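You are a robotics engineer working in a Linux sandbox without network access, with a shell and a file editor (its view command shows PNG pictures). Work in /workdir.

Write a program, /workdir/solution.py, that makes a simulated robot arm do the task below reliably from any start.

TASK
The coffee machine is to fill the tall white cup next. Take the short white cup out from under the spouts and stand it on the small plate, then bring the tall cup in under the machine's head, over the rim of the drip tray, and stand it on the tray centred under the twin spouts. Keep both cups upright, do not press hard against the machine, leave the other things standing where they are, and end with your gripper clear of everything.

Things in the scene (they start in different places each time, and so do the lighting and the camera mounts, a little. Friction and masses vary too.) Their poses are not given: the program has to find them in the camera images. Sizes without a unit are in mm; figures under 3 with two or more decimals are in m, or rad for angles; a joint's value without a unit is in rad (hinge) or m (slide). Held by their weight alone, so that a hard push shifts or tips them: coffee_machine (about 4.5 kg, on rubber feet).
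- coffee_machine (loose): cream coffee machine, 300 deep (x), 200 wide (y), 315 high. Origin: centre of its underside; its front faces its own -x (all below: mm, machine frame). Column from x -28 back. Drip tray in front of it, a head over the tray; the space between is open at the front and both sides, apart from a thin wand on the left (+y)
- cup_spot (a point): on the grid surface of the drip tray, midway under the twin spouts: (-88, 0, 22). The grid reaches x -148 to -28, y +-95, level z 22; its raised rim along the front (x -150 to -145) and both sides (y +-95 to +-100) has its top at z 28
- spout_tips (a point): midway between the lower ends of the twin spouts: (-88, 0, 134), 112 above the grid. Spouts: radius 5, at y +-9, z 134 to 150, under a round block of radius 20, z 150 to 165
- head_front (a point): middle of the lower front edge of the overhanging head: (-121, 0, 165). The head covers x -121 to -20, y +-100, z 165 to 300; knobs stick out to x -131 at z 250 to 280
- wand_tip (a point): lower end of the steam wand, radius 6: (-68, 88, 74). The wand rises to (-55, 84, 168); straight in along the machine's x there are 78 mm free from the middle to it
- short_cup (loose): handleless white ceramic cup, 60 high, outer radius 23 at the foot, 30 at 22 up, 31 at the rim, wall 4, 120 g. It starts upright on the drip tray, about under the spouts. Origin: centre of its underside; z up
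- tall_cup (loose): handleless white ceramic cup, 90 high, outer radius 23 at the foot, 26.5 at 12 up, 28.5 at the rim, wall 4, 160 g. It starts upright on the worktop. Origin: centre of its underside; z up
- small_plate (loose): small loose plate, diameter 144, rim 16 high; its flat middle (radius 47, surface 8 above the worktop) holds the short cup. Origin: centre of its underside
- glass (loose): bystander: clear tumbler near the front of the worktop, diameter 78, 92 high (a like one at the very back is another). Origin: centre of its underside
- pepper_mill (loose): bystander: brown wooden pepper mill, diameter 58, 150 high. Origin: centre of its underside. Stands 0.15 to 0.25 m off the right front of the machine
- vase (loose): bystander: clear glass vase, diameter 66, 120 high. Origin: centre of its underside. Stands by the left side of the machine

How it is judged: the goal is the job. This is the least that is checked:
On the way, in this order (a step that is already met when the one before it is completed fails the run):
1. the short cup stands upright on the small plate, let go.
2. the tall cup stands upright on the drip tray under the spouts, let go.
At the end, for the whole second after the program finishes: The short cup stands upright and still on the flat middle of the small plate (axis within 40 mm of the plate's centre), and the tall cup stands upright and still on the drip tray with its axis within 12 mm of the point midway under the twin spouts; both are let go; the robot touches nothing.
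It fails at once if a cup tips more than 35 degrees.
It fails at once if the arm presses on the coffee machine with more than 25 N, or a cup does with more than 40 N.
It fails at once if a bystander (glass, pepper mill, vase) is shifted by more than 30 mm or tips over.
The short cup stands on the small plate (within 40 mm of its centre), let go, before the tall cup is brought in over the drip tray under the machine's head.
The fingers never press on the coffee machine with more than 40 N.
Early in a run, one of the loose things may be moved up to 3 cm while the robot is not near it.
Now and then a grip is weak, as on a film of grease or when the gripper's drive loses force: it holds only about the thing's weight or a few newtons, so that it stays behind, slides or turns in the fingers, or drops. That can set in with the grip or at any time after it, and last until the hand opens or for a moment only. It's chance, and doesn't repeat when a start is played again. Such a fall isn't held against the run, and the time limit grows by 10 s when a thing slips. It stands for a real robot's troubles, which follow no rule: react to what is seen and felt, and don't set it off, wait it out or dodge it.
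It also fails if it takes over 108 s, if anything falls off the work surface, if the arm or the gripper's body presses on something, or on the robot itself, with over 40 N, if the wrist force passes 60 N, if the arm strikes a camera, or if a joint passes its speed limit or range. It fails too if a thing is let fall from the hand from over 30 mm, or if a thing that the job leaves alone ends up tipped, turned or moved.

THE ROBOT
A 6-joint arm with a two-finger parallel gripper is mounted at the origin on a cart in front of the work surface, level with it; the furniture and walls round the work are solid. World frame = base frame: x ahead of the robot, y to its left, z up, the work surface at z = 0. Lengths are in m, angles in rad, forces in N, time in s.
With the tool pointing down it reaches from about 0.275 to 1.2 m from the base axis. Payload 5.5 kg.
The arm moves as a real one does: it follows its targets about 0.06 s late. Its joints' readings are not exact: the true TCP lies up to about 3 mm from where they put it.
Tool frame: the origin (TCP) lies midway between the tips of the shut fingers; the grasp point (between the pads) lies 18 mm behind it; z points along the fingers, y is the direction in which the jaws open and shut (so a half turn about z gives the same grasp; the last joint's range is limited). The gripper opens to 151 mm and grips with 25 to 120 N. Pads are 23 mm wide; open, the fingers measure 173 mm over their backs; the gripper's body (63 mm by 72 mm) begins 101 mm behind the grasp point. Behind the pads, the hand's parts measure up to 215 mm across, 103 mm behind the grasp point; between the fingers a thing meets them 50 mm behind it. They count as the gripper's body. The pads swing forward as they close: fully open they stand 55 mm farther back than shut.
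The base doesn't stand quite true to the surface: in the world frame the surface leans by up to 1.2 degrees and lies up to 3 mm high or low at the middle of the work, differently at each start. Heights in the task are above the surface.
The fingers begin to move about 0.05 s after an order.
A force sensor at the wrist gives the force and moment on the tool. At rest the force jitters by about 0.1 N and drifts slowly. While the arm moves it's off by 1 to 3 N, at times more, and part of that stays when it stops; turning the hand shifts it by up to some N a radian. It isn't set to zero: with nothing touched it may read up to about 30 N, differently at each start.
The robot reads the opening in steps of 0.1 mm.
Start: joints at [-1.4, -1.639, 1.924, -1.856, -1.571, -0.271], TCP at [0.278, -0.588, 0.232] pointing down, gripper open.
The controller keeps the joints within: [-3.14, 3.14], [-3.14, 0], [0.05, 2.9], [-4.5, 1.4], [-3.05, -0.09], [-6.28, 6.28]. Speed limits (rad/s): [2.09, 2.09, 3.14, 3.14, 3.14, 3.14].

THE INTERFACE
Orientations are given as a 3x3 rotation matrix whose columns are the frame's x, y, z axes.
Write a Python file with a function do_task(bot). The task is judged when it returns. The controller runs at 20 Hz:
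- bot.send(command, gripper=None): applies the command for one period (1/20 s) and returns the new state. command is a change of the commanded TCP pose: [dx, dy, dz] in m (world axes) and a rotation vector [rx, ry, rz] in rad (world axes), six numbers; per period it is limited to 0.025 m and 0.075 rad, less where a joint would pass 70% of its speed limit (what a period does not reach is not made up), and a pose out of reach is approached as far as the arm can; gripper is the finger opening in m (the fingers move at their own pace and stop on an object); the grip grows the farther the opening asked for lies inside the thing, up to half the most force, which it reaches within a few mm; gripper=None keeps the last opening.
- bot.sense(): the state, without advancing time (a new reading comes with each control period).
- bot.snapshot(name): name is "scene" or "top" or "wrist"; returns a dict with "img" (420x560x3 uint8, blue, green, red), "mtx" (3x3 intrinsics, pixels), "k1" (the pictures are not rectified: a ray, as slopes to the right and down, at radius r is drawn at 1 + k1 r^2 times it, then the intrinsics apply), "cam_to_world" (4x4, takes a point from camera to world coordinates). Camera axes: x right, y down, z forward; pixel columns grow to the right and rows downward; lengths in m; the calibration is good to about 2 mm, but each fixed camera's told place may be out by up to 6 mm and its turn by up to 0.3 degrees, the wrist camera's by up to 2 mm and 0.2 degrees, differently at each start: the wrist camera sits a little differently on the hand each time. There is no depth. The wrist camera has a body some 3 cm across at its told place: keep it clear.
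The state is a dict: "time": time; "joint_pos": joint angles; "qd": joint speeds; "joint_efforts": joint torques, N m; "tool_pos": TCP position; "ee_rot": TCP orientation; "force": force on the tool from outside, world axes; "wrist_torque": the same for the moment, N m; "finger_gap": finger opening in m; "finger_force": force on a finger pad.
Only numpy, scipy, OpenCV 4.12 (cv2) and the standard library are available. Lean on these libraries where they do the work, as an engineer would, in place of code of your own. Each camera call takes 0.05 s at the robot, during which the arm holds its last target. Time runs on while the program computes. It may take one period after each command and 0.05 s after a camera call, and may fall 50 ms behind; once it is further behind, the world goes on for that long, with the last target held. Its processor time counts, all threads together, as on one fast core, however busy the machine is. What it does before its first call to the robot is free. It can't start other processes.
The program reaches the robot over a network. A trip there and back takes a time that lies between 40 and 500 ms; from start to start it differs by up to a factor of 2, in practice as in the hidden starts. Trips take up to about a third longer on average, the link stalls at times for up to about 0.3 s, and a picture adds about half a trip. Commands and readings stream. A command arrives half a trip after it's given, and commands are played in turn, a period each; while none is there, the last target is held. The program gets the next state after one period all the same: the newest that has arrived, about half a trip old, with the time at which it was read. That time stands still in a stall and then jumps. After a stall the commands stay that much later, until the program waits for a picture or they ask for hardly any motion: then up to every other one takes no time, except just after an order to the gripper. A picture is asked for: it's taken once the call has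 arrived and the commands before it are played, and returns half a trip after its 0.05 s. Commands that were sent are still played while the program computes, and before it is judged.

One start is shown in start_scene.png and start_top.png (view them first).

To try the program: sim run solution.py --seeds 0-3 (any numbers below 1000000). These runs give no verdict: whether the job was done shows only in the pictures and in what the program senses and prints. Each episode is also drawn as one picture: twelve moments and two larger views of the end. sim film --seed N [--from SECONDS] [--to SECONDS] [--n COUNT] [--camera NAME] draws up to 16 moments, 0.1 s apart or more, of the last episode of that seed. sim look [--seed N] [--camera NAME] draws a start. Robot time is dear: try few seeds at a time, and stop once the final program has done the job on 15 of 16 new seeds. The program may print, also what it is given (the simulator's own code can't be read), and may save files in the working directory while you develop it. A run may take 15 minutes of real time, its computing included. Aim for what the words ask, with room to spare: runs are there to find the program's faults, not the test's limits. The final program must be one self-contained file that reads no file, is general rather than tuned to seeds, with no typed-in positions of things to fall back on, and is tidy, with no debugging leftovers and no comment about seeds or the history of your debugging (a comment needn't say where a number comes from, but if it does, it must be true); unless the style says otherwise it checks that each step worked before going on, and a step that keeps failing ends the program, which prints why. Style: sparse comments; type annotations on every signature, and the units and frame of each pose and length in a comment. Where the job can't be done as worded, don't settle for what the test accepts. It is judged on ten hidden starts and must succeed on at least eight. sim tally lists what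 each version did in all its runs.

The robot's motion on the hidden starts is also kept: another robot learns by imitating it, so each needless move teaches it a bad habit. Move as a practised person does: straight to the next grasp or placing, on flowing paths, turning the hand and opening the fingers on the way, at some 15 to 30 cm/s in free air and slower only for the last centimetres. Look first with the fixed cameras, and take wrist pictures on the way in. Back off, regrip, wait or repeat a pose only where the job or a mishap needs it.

```bash
cd /workdir; ls -la; sim --help; nproc; python3 -c "import sys;print(sys.version)"
```

View /workdir/start_scene.png

View /workdir/start_top.png

```text
total 664
drwxr-xr-x  3 agent agent   4096 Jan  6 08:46 .
drwxr-xr-x 23 root  root    4096 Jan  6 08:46 ..
drwxr-xr-x  2 agent agent   4096 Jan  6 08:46 pics
-rw-r--r--  1 agent agent 336358 Jan  1  1970 start_scene.png
-rw-r--r--  1 agent agent 327659 Jan  1  1970 start_top.png
usage: sim [-h] {run,look,film,tally} ...

positional arguments:
  {run,look,film,tally}

options:
  -h, --help            show this help message and exit
4
3.13.15 (main, Aug  5 2026, 12:25:43) [GCC 15.3.0]
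```

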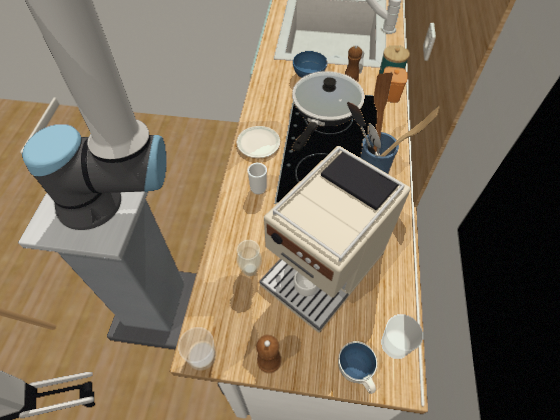

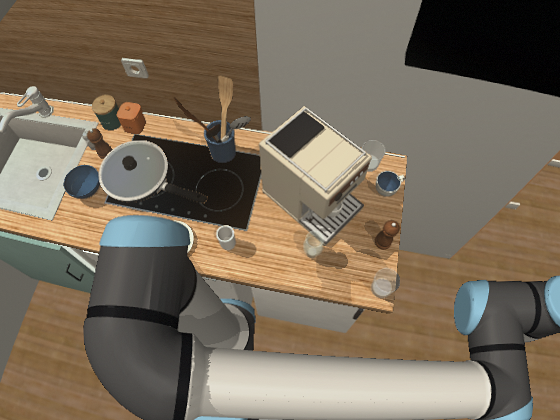

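```bash
cd /workdir; ls -la pics; for c in run look film tally; do sim $c --help; done; sim tally; python3 -c "import cv2,scipy,numpy;print(cv2.__version__,scipy.__version__,numpy.__version__)"; pip list 2>/dev/null
```

```text
total 8
drwxr-xr-x 2 agent agent 4096 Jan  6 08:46 .
drwxr-xr-x 3 agent agent 4096 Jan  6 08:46 ..
usage: sim run [-h] [--seeds SEEDS] [--film] program

positional arguments:
  program

options:
  -h, --help     show this help message and exit
  --seeds SEEDS
  --film
usage: sim look [-h] [--seed SEED] [--camera CAMERA]

options:
  -h, --help       show this help message and exit
  --seed SEED
  --camera CAMERA
usage: sim film [-h] [--seed SEED] [--from START] [--to STOP] [--n N]
                [--camera CAMERA]

options:
  -h, --help       show this help message and exit
  --seed SEED
  --from START
  --to STOP
  --n N
  --camera CAMERA
usage: sim tally [-h] [program]

positional arguments:
  program

options:
  -h, --help  show this help message and exit
no runs yet
4.12.0 1.16.1 2.3.5
```

```bash
cd /workdir; mkdir -p dev data; cat > dev/probe.py <<'E'
import numpy as np, pickle, time, os
def do_task(bot):
    s=bot.sense()
    d={'s':s}
    for n in ['scene','top','wrist']:
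        d[n]=bot.snapshot(n); print(n,bot.sense()['time'])
    k=len(os.listdir('/workdir/data'))
    pickle.dump(d,open(f'/workdir/data/p_{time.time():.3f}.pkl','wb'))
    np.set_printoptions(precision=4,suppress=True)
    print(s)
    for n in ['scene','top','wrist']:
        print(n,{k:v for k,v in d[n].items() if k!='img'})
E
time sim run dev/probe.py --seeds 0-1; ls data pics; sim look --seed 2; sim look --seed 2 --camera wrist
```

```text
seed 0: ran (2.29 s)
  peaks (forces smoothed over 0.04 s; joint_speed as a share of its limit): {'wrist_N': 0.04, 'joint_speed': 0.0}
  printed:
    scene 0.2333
    top 0.5417
    wrist 0.9
    {'time': 0.0, 'joint_pos': array([-1.4   , -1.6387,  1.9242, -1.8563, -1.5708, -0.271 ]), 'qd': array([ 0.0005, -0.0004, -0.0015, -0.0003, -0.0016, -0.0003]), 'joint_efforts': array([ -0.4104, -39.7354, -47.3776,  -4.5749,  -0.0042,   0.0055]), 'tool_pos': array([ 0.2779, -0.5876,  0.232 ]), 'ee_rot': array([[ 0.4276, -0.904 , -0.    ],
           [-0.904 , -0.4276,  0.    ],
           [-0.    ,  0.    , -1.    ]]), 'force': array([  3.9537,   7.5643, -12.668 ]), 'wrist_torque': array([ 0.2386, -0.0149,  0.0668]), 'finger_force': 0.0, 'finger_gap': 0.1508}
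    scene {'mtx': array([[416.0064,   0.    , 275.2265],
           [  0.    , 416.0064, 210.6528],
           [  0.    ,   0.    ,   1.    ]]), 'k1': 0.017813966738651987, 'cam_to_world': array([[ 0.9898,  0.1052, -0.0963,  0.657 ],
           [ 0.1416, -0.8058,  0.5751, -0.6555],
           [-0.0171, -0.5828, -0.8124,  0.9968],
           [ 0.    ,  0.    ,  0.    ,  1.    ]])}
    top {'mtx': array([[424.3547,   0.    , 281.932 ],
           [  0.    , 424.3547, 210.8508],
           [  0.    ,   0.    ,   1.    ]]), 'k1': -0.13172614300859142, 'cam_to_world': array([[ 0.1943, -0.8944,  0.4028,  0.0544],
           [-0.9809, -0.1735,  0.088 , -0.1268],
           [-0.0088, -0.4122, -0.9111,  1.3197],
           [ 0.    ,  0.    ,  0.    ,  1.    ]])}
    wrist {'mtx': array([[362.9998,   0.    , 286.3639],
           [  0.    , 362.9998, 211.176 ],
           [  0.    ,   0.    ,   1.    ]]), 'k1': 0.027992160976220367, 'cam_to_world': array([[-0.9036, -0.4081, -0.1306,  0.304 ],
           [-0.4285,  0.8605,  0.2754, -0.6649],
           [-0.    ,  0.3048, -0.9524,  0.4554],
           [ 0.    ,  0.    ,  0.    ,  1.    ]])}
seed 1: ran (2.02 s)
  peaks (forces smoothed over 0.04 s; joint_speed as a share of its limit): {'wrist_N': 0.03, 'joint_speed': 0.0}
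  printed:
    scene 0.1667
    top 0.425
    wrist 0.65
    {'time': 0.0, 'joint_pos': array([-1.4   , -1.6387,  1.9242, -1.8563, -1.5708, -0.271 ]), 'qd': array([-0.0002,  0.0003, -0.001 , -0.0003,  0.0015,  0.0012]), 'joint_efforts': array([  0.6458, -40.5252, -47.2211,  -4.5433,   0.0675,   0.0128]), 'tool_pos': array([ 0.2779, -0.5876,  0.232 ]), 'ee_rot': array([[ 0.4276, -0.904 , -0.    ],
           [-0.904 , -0.4276, -0.    ],
           [ 0.    ,  0.    , -1.    ]]), 'force': array([ 1.1169, -7.236 , -3.2673]), 'wrist_torque': array([0.0283, 0.01  , 0.005 ]), 'finger_force': 0.0, 'finger_gap': 0.1508}
    scene {'mtx': array([[416.0064,   0.    , 275.2265],
           [  0.    , 416.0064, 210.6528],
           [  0.    ,   0.    ,   1.    ]]), 'k1': 0.017813966738651987, 'cam_to_world': array([[ 0.992 ,  0.0936, -0.085 ,  0.6894],
           [ 0.1254, -0.8154,  0.5652, -0.6249],
           [-0.0164, -0.5713, -0.8206,  1.0025],
           [ 0.    ,  0.    ,  0.    ,  1.    ]])}
    top {'mtx': array([[424.3547,   0.    , 281.932 ],
           [  0.    , 424.3547, 210.8508],
           [  0.    ,   0.    ,   1.    ]]), 'k1': -0.13172614300859142, 'cam_to_world': array([[ 0.1645, -0.9159,  0.3662,  0.0755],
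           [-0.9863, -0.1479,  0.0732, -0.1214],
           [-0.0129, -0.3732, -0.9276,  1.3218],
           [ 0.    ,  0.    ,  0.    ,  1.    ]])}
    wrist {'mtx': array([[362.9998,   0.    , 286.3639],
           [  0.    , 362.9998, 211.176 ],
           [  0.    ,   0.    ,   1.    ]]), 'k1': 0.027992160976220367, 'cam_to_world': array([[-0.9036, -0.4081, -0.1306,  0.304 ],
           [-0.4285,  0.8605,  0.2754, -0.6649],
           [-0.    ,  0.3048, -0.9524,  0.4554],
           [ 0.    ,  0.    ,  0.    ,  1.    ]])}
2 run
data:
p_1799225268.373.pkl
p_1799225268.570.pkl

pics:
picture: /workdir/pics/look_1.png
picture: /workdir/pics/look_2.png

real	0m6.063s
user	0m0.024s
sys	0m0.008s
```

```bash
cd /workdir; cat > dev/probe.py <<'E'
import numpy as np, pickle, time, os
def do_task(bot):
    s=bot.sense()
    d={'s':s}
    for n in ['scene','top','wrist']:
        d[n]=bot.snapshot(n)
    print(bot.sense()['time'])
    t=f'{time.time():.3f}'
    pickle.dump(d,open(f'/workdir/data/p_{t}.pkl','wb')); print(t)
E
sim run dev/probe.py --seeds 2-11 | grep -v peaks | paste - - - - ; ls pics data
```

View /workdir/pics/look_1.png

View /workdir/pics/look_2.png

```text
seed 2: ran (2.11 s)	  printed:	    0.7333	    1799225282.385
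seed 3: ran (2.1 s)	  printed:	    0.7333	    1799225282.633
seed 4: ran (2.42 s)	  printed:	    1.0167	    1799225283.879
seed 5: ran (2.18 s)	  printed:	    0.8	    1799225283.447
seed 6: ran (2.26 s)	  printed:	    0.875	    1799225287.258
seed 7: ran (2.13 s)	  printed:	    0.7583	    1799225287.771
seed 8: ran (2.09 s)	  printed:	    0.725	    1799225288.950
seed 9: ran (1.98 s)	  printed:	    0.6333	    1799225290.373
seed 10: ran (2.11 s)	  printed:	    0.7417	    1799225291.707
seed 11: ran (2.02 s)	  printed:	    0.6667	    1799225292.700
10 run			
data:
p_1799225268.373.pkl
p_1799225268.570.pkl
p_1799225282.385.pkl
p_1799225282.633.pkl
p_1799225283.447.pkl
p_1799225283.879.pkl
p_1799225287.258.pkl
p_1799225287.771.pkl
p_1799225288.950.pkl
p_1799225290.373.pkl
p_1799225291.707.pkl
p_1799225292.700.pkl

pics:
look_1.png
look_2.png
```

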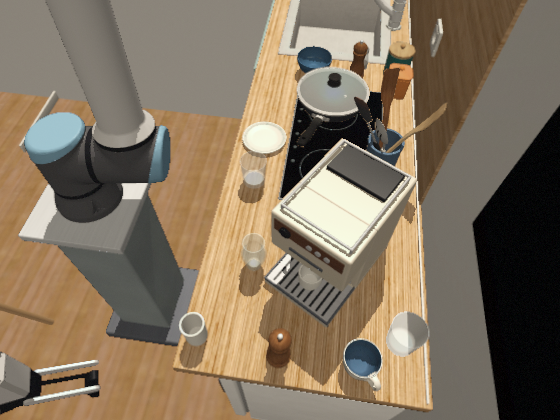

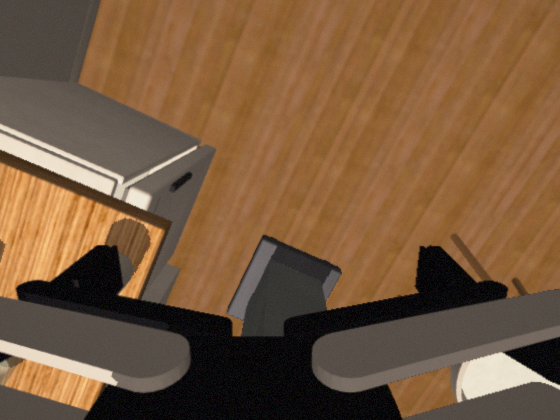

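```bash
cd /workdir; cd data; python3 - <<'E'
import glob,os
fs=sorted(glob.glob('p_*.pkl'))
order=[0,1,2,3,5,4,6,7,8,9,10,11]
for f,s in zip(fs,order): os.rename(f,f's{s}.pkl')
E
cd ..; python3 - <<'E'
import pickle,cv2,numpy as np
D=[pickle.load(open(f'data/s{i}.pkl','rb')) for i in range(12)]
a=[d['scene']['img'][90:420,150:450] for d in D]
a=[cv2.resize(x,None,fx=1.5,fy=1.5,interpolation=cv2.INTER_CUBIC) for x in a]
cv2.imwrite('pics/m1.png',np.vstack([np.hstack(a[i*4:i*4+4]) for i in range(3)]))
a=[d['top']['img'][80:340,100:460] for d in D]
a=[cv2.resize(x,None,fx=1.5,fy=1.5,interpolation=cv2.INTER_CUBIC) for x in a]
cv2.imwrite('pics/m2.png',np.vstack([np.hstack(a[i*3:i*3+3]) for i in range(4)]))
for d in D: print(d['scene']['cam_to_world'][:3,3].round(3),d['top']['cam_to_world'][:3,3].round(3),d['wrist']['cam_to_world'][:3,3].round(4))
E
```

View /workdir/pics/m1.png

View /workdir/pics/m2.png

```text
[ 0.689 -0.625  1.002] [ 0.075 -0.121  1.322] [ 0.304  -0.6649  0.4554]
[ 0.657 -0.655  0.997] [ 0.054 -0.127  1.32 ] [ 0.304  -0.6649  0.4554]
[ 0.648 -0.659  1.001] [ 0.035 -0.149  1.338] [ 0.304  -0.6649  0.4554]
[ 0.641 -0.639  1.01 ] [ 0.029 -0.138  1.324] [ 0.304  -0.6649  0.4554]
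[ 0.68  -0.619  1.029] [ 0.071 -0.12   1.319] [ 0.304  -0.6649  0.4554]
[ 0.664 -0.634  0.991] [ 0.031 -0.147  1.337] [ 0.304  -0.6649  0.4554]
[ 0.689 -0.62   1.025] [ 0.057 -0.148  1.35 ] [ 0.304  -0.6649  0.4554]
[ 0.633 -0.654  0.99 ] [ 0.043 -0.135  1.305] [ 0.304  -0.6649  0.4554]
[ 0.649 -0.623  1.021] [ 0.038 -0.116  1.336] [ 0.304  -0.6649  0.4554]
[ 0.667 -0.605  1.004] [ 0.046 -0.12   1.344] [ 0.304  -0.6649  0.4554]
[ 0.657 -0.631  0.996] [ 0.061 -0.138  1.352] [ 0.304  -0.6649  0.4554]
[ 0.636 -0.614  1.024] [ 0.021 -0.117  1.305] [ 0.304  -0.6649  0.4554]
```

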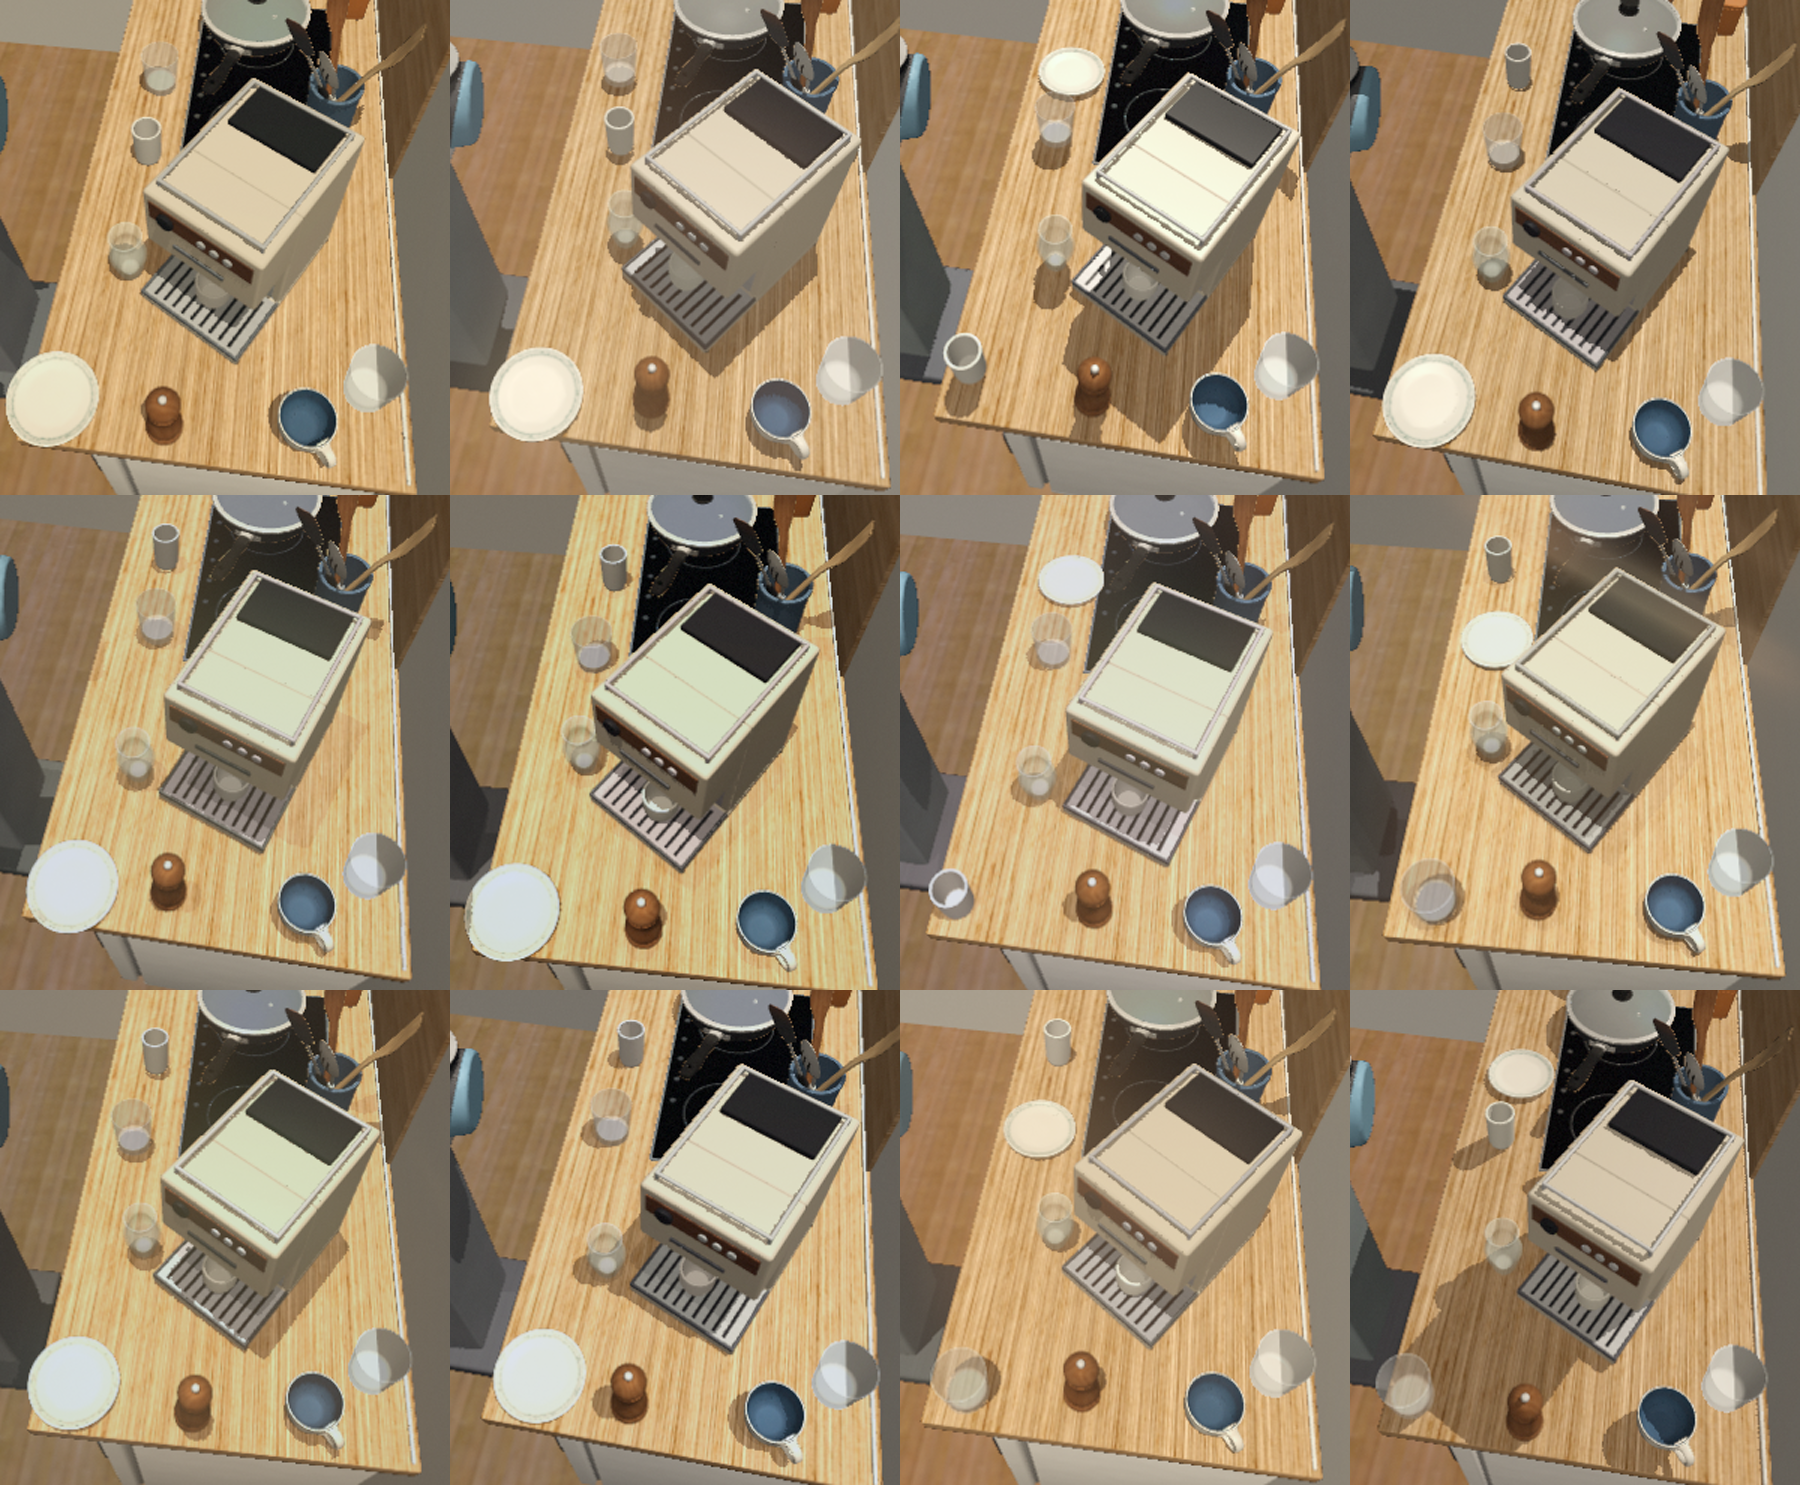

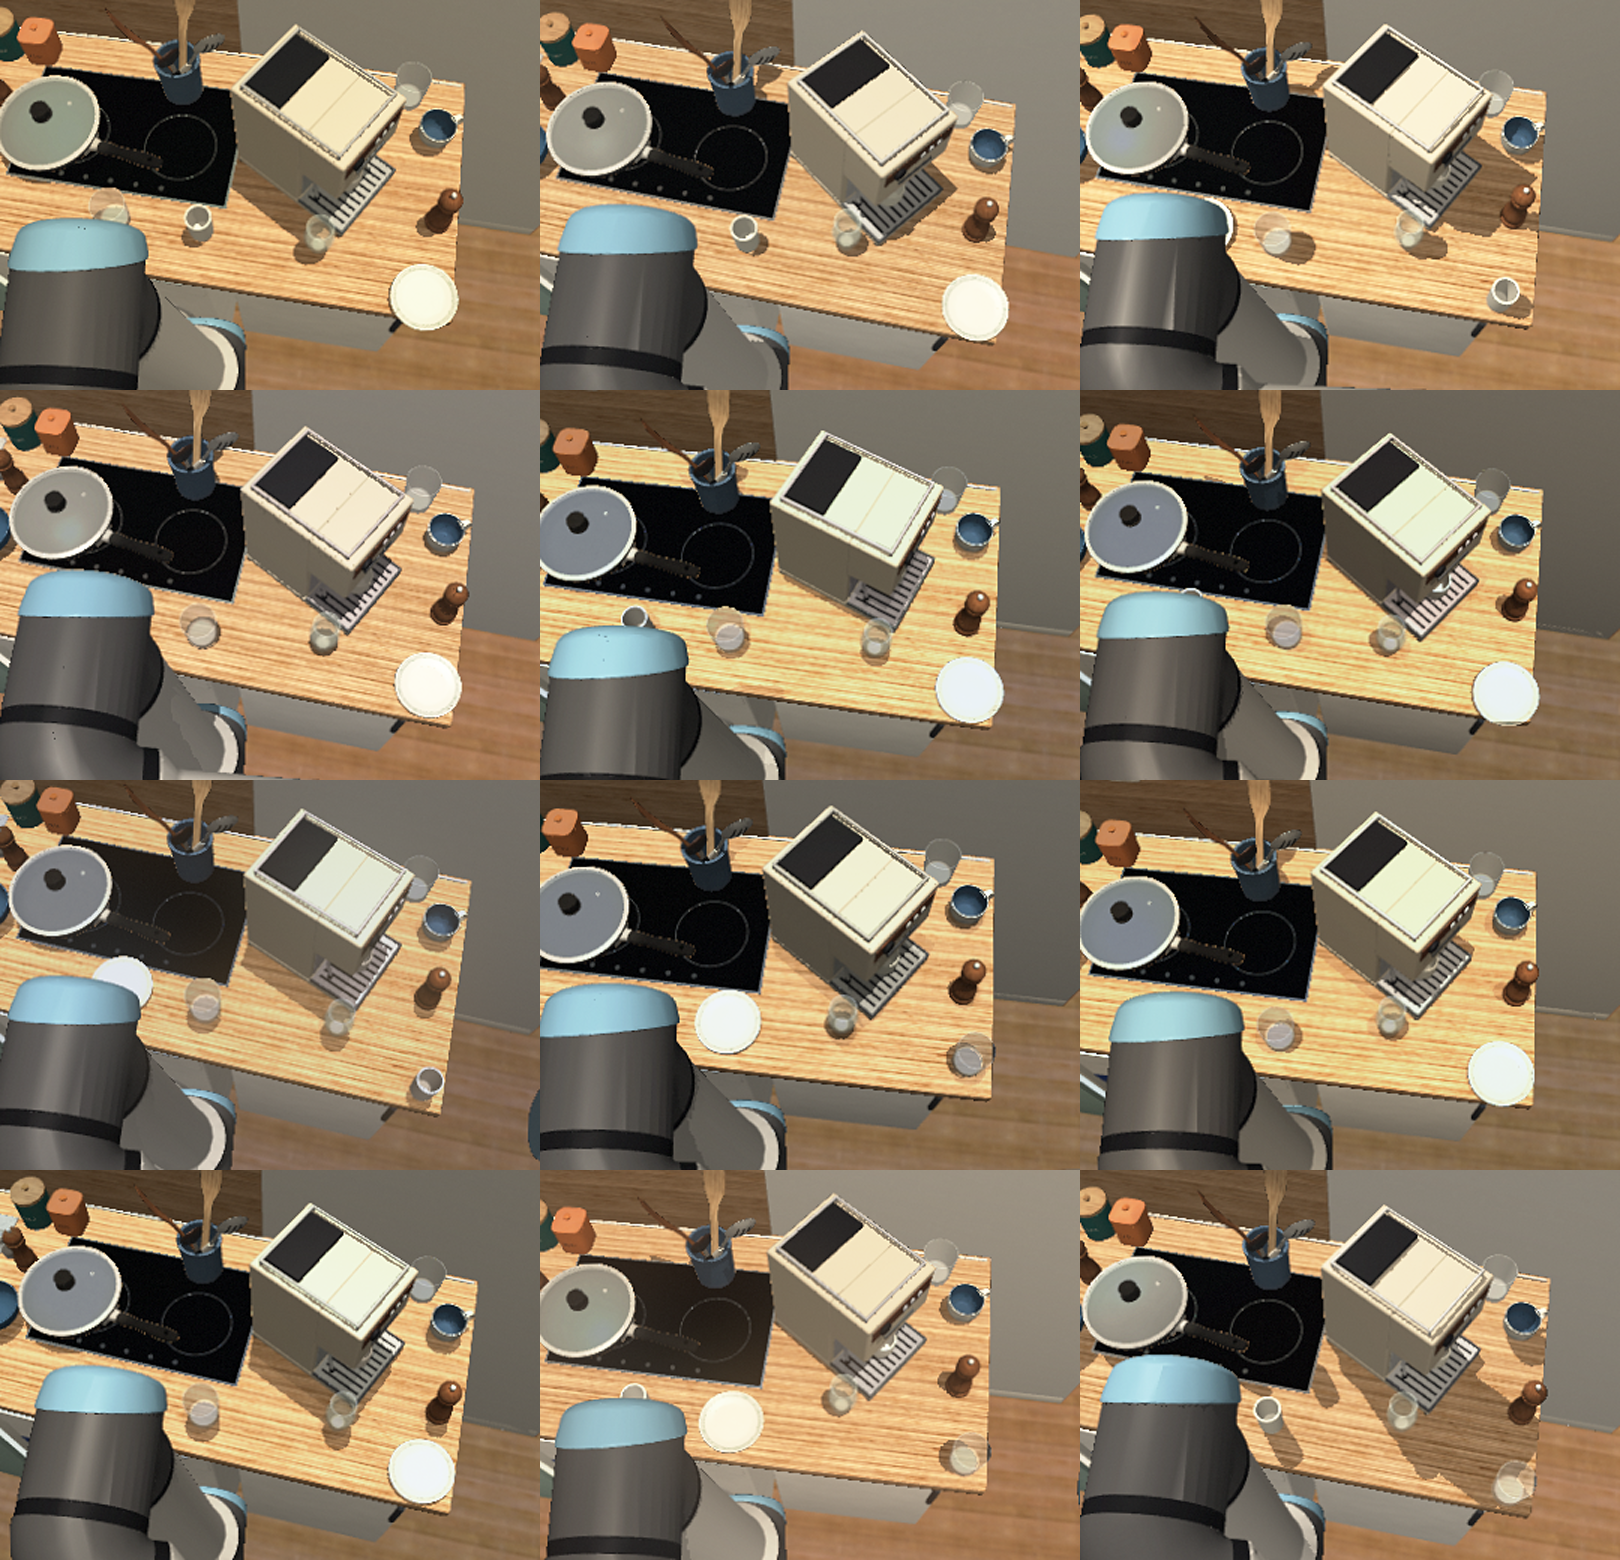

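```bash
cd /workdir; mv data/s0.pkl data/t; mv data/s1.pkl data/s0.pkl; mv data/t data/s1.pkl
cat > dev/u.py <<'E'
import pickle,cv2,numpy as np
np.set_printoptions(precision=4,suppress=True,linewidth=160)
def load(i): return pickle.load(open(f'/workdir/data/s{i}.pkl','rb'))
def proj(c,P):
    T=np.array(c['cam_to_world']);q=(np.asarray(P,float)-T[:3,3])@T[:3,:3];r=q[...,:2]/q[...,2:]
    r=r*(1+c['k1']*(r**2).sum(-1,keepdims=True));K=c['mtx']
    return r*[K[0,0],K[1,1]]+K[:2,2]
def ray(c,uv):
    p=cv2.undistortPoints(np.array(uv,float).reshape(-1,1,2),c['mtx'],np.array([c['k1'],0,0,0])).reshape(-1,2)
    T=c['cam_to_world'];return T[:3,3],np.c_[p,np.ones(len(p))]@T[:3,:3].T
def back(c,uv,z):
    o,d=ray(c,uv);return o+d*((z-o[2])/d[:,2:])
def ortho(c,z,x0=.25,x1=1.0,y0=-.6,y1=.45,res=.001):
    X,Y=np.meshgrid(np.arange(x1,x0,-res),np.arange(y1,y0,-res),indexing='ij')
    uv=proj(c,np.stack([X,Y,X*0+z],-1)).astype('f4')
    im=cv2.remap(c['img'],uv[...,0],uv[...,1],cv2.INTER_CUBIC)
    for x in np.arange(.3,1,.1):
        r=int((x1-x)/res);cv2.line(im,(0,r),(5000,r),(0,255,0),1);cv2.putText(im,f'{x:.1f}',(0,r),0,.5,(0,0,255))
    for y in np.arange(-.5,.45,.1):
        r=int((y1-y)/res);cv2.line(im,(r,0),(r,5000),(0,255,0),1);cv2.putText(im,f'{y:.1f}',(r,12),0,.5,(0,0,255))
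    return im
E
python3 - <<'E'
import sys;sys.path.insert(0,'dev')
from u import *
d=load(1)
cv2.imwrite('pics/m1.png',np.vstack([ortho(d['scene'],0),ortho(d['top'],0)]))
d=load(9)
a=cv2.resize(d['scene']['img'][130:350,220:440],None,fx=5,fy=5,interpolation=cv2.INTER_CUBIC)
b=cv2.resize(d['top']['img'][80:300,250:410],None,fx=5,fy=5,interpolation=cv2.INTER_CUBIC)
cv2.imwrite('pics/m2.png',np.hstack([a,b]))
s=d['s'];T=np.eye(4);T[:3,:3]=s['ee_rot'];T[:3,3]=s['tool_pos'];print(np.linalg.inv(T)@d['wrist']['cam_to_world'])
E
```

View /workdir/pics/m1.png

View /workdir/pics/m2.png

```text
[[ 0.001  -0.9524 -0.3048  0.0811]
 [ 1.      0.001   0.0003  0.0095]
 [ 0.     -0.3048  0.9524 -0.2234]
 [ 0.      0.      0.      1.    ]]
```

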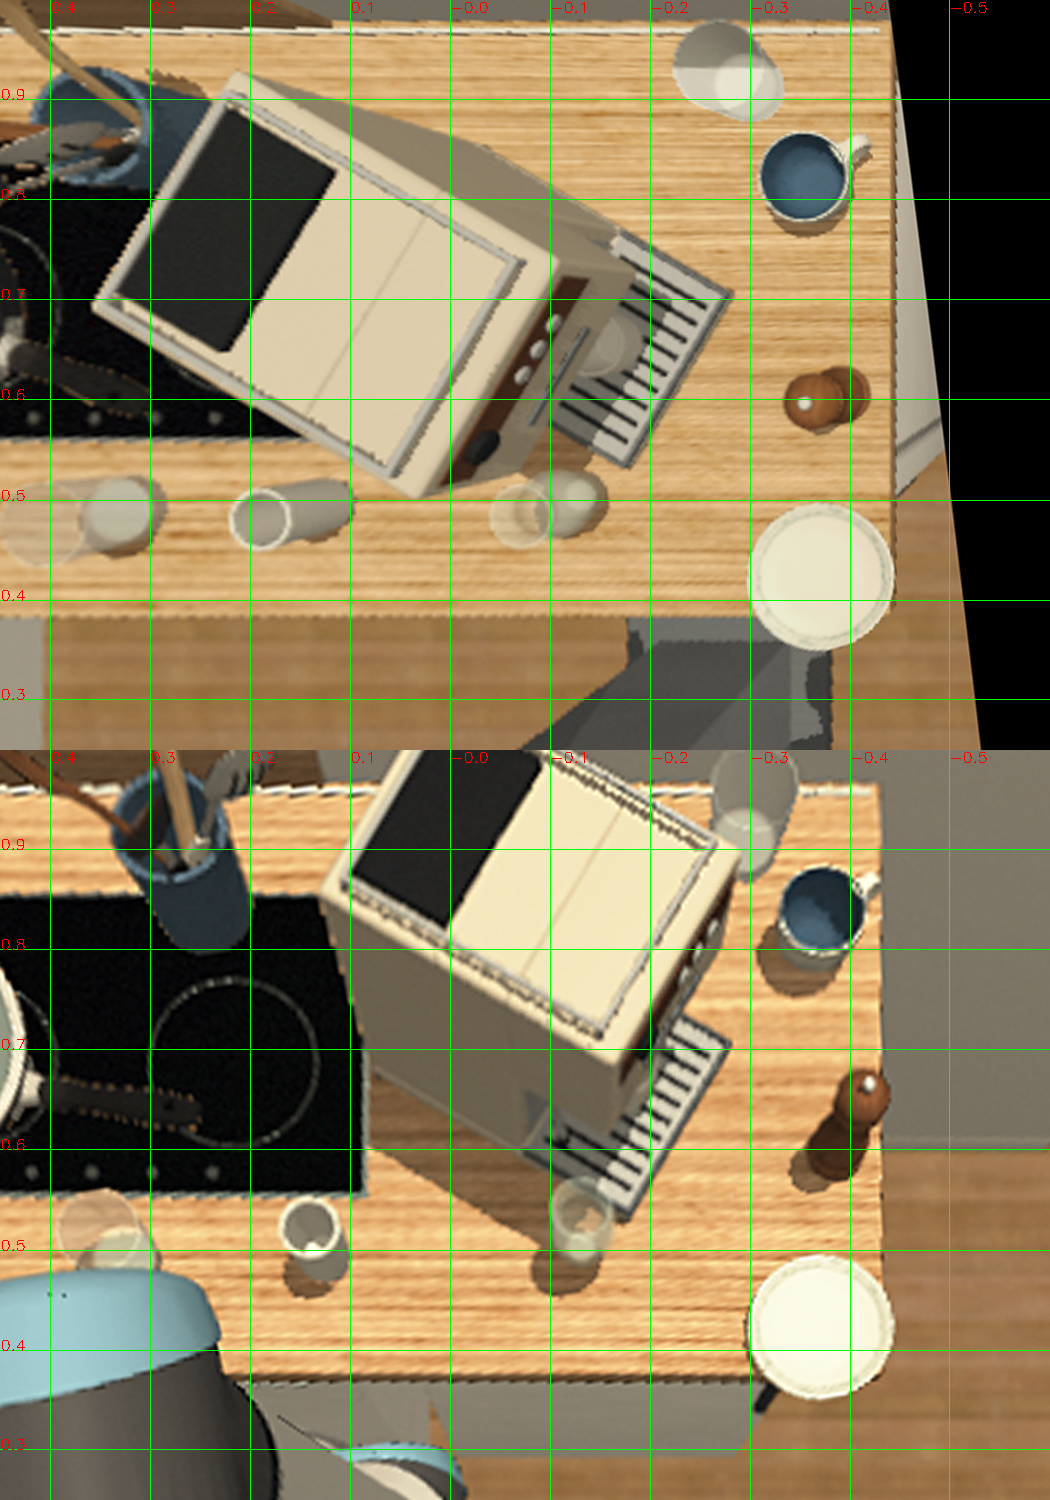

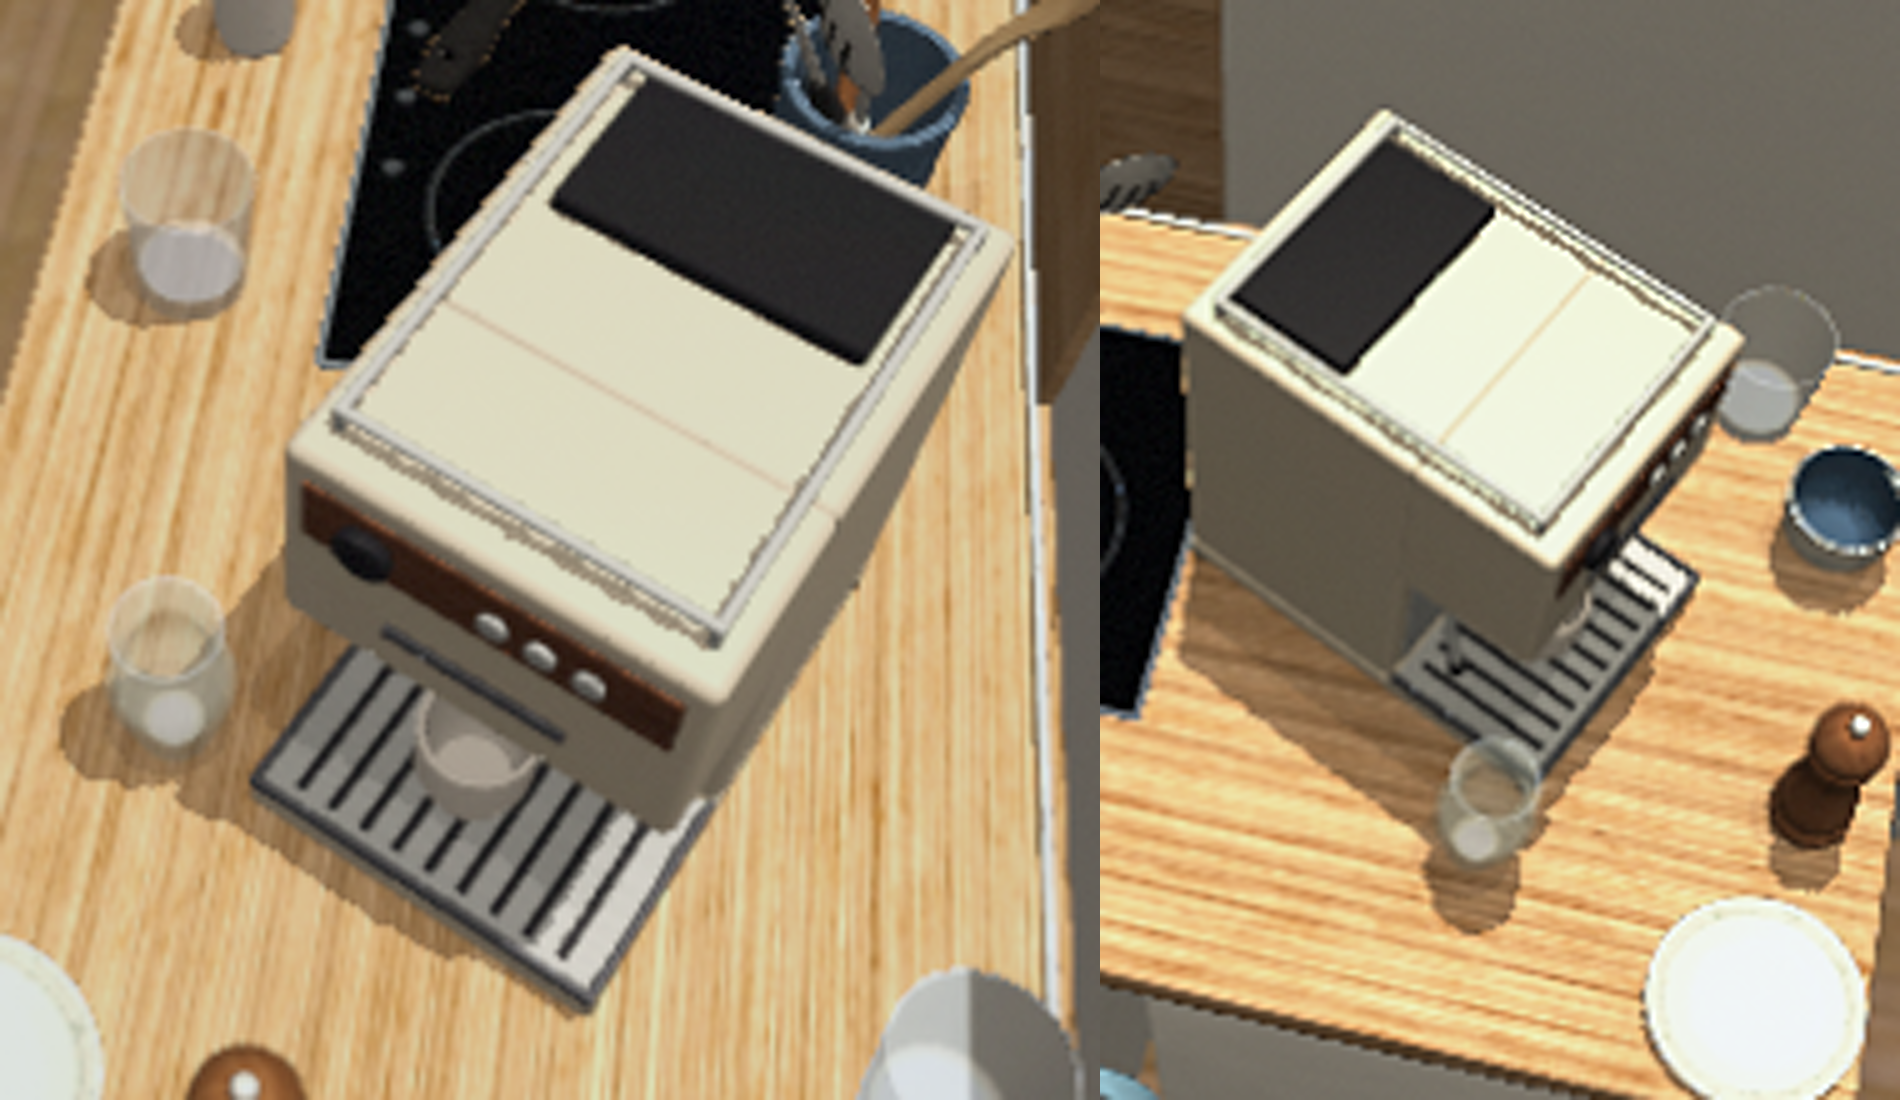

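```bash
cd /workdir; cat >> dev/u.py <<'E'
DH=[(.1807,0,np.pi/2),(0,-.6127,0),(0,-.57155,0),(.17415,0,np.pi/2),(.11985,0,-np.pi/2),(.11655,0,0)]
def fk(q):
    T=np.diag([-1.,-1,1,1]);o=[]
    for (d,a,al),t in zip(DH,q):
        c,s,ca,sa=np.cos(t),np.sin(t),np.cos(al),np.sin(al)
        T=T@np.array([[c,-s*ca,s*sa,a*c],[s,c*ca,-c*sa,a*s],[0,sa,ca,d],[0,0,0,1]]);o.append(T)
    return o
E
python3 - <<'E'
import sys;sys.path.insert(0,'dev')
from u import *
d=load(1);s=d['s'];T=np.eye(4);T[:3,:3]=s['ee_rot'];T[:3,3]=s['tool_pos']
F=fk(s['joint_pos']);print(np.linalg.inv(F[-1])@T);print([f[:3,3] for f in F])
def ch(im):
    f=cv2.GaussianBlur(im.astype('f4'),(0,0),.6)+4
    return cv2.applyColorMap(np.clip((np.log(f[...,0]/f[...,2])+1.4)*160,0,255).astype('u1'),cv2.COLORMAP_TURBO)
D=[load(i) for i in range(12)]
a=[cv2.resize(ch(d['scene']['img'])[90:420,150:450],None,fx=1.5,fy=1.5,interpolation=cv2.INTER_CUBIC) for d in D]
cv2.imwrite('pics/m1.png',np.vstack([np.hstack(a[i*4:i*4+4]) for i in range(3)]))
E
```

View /workdir/pics/m1.png

```text
[[ 0.      1.      0.      0.    ]
 [-1.      0.     -0.      0.0004]
 [-0.     -0.      1.      0.2825]
 [ 0.      0.      0.      1.    ]]
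[array([0.    , 0.    , 0.1807]), array([-0.0071,  0.041 ,  0.792 ]), array([ 0.0861, -0.4995,  0.631 ]), array([ 0.2578, -0.4699,  0.631 ]), array([ 0.2781, -0.588 ,  0.631 ]), array([ 0.2781, -0.588 ,  0.5145])]
```

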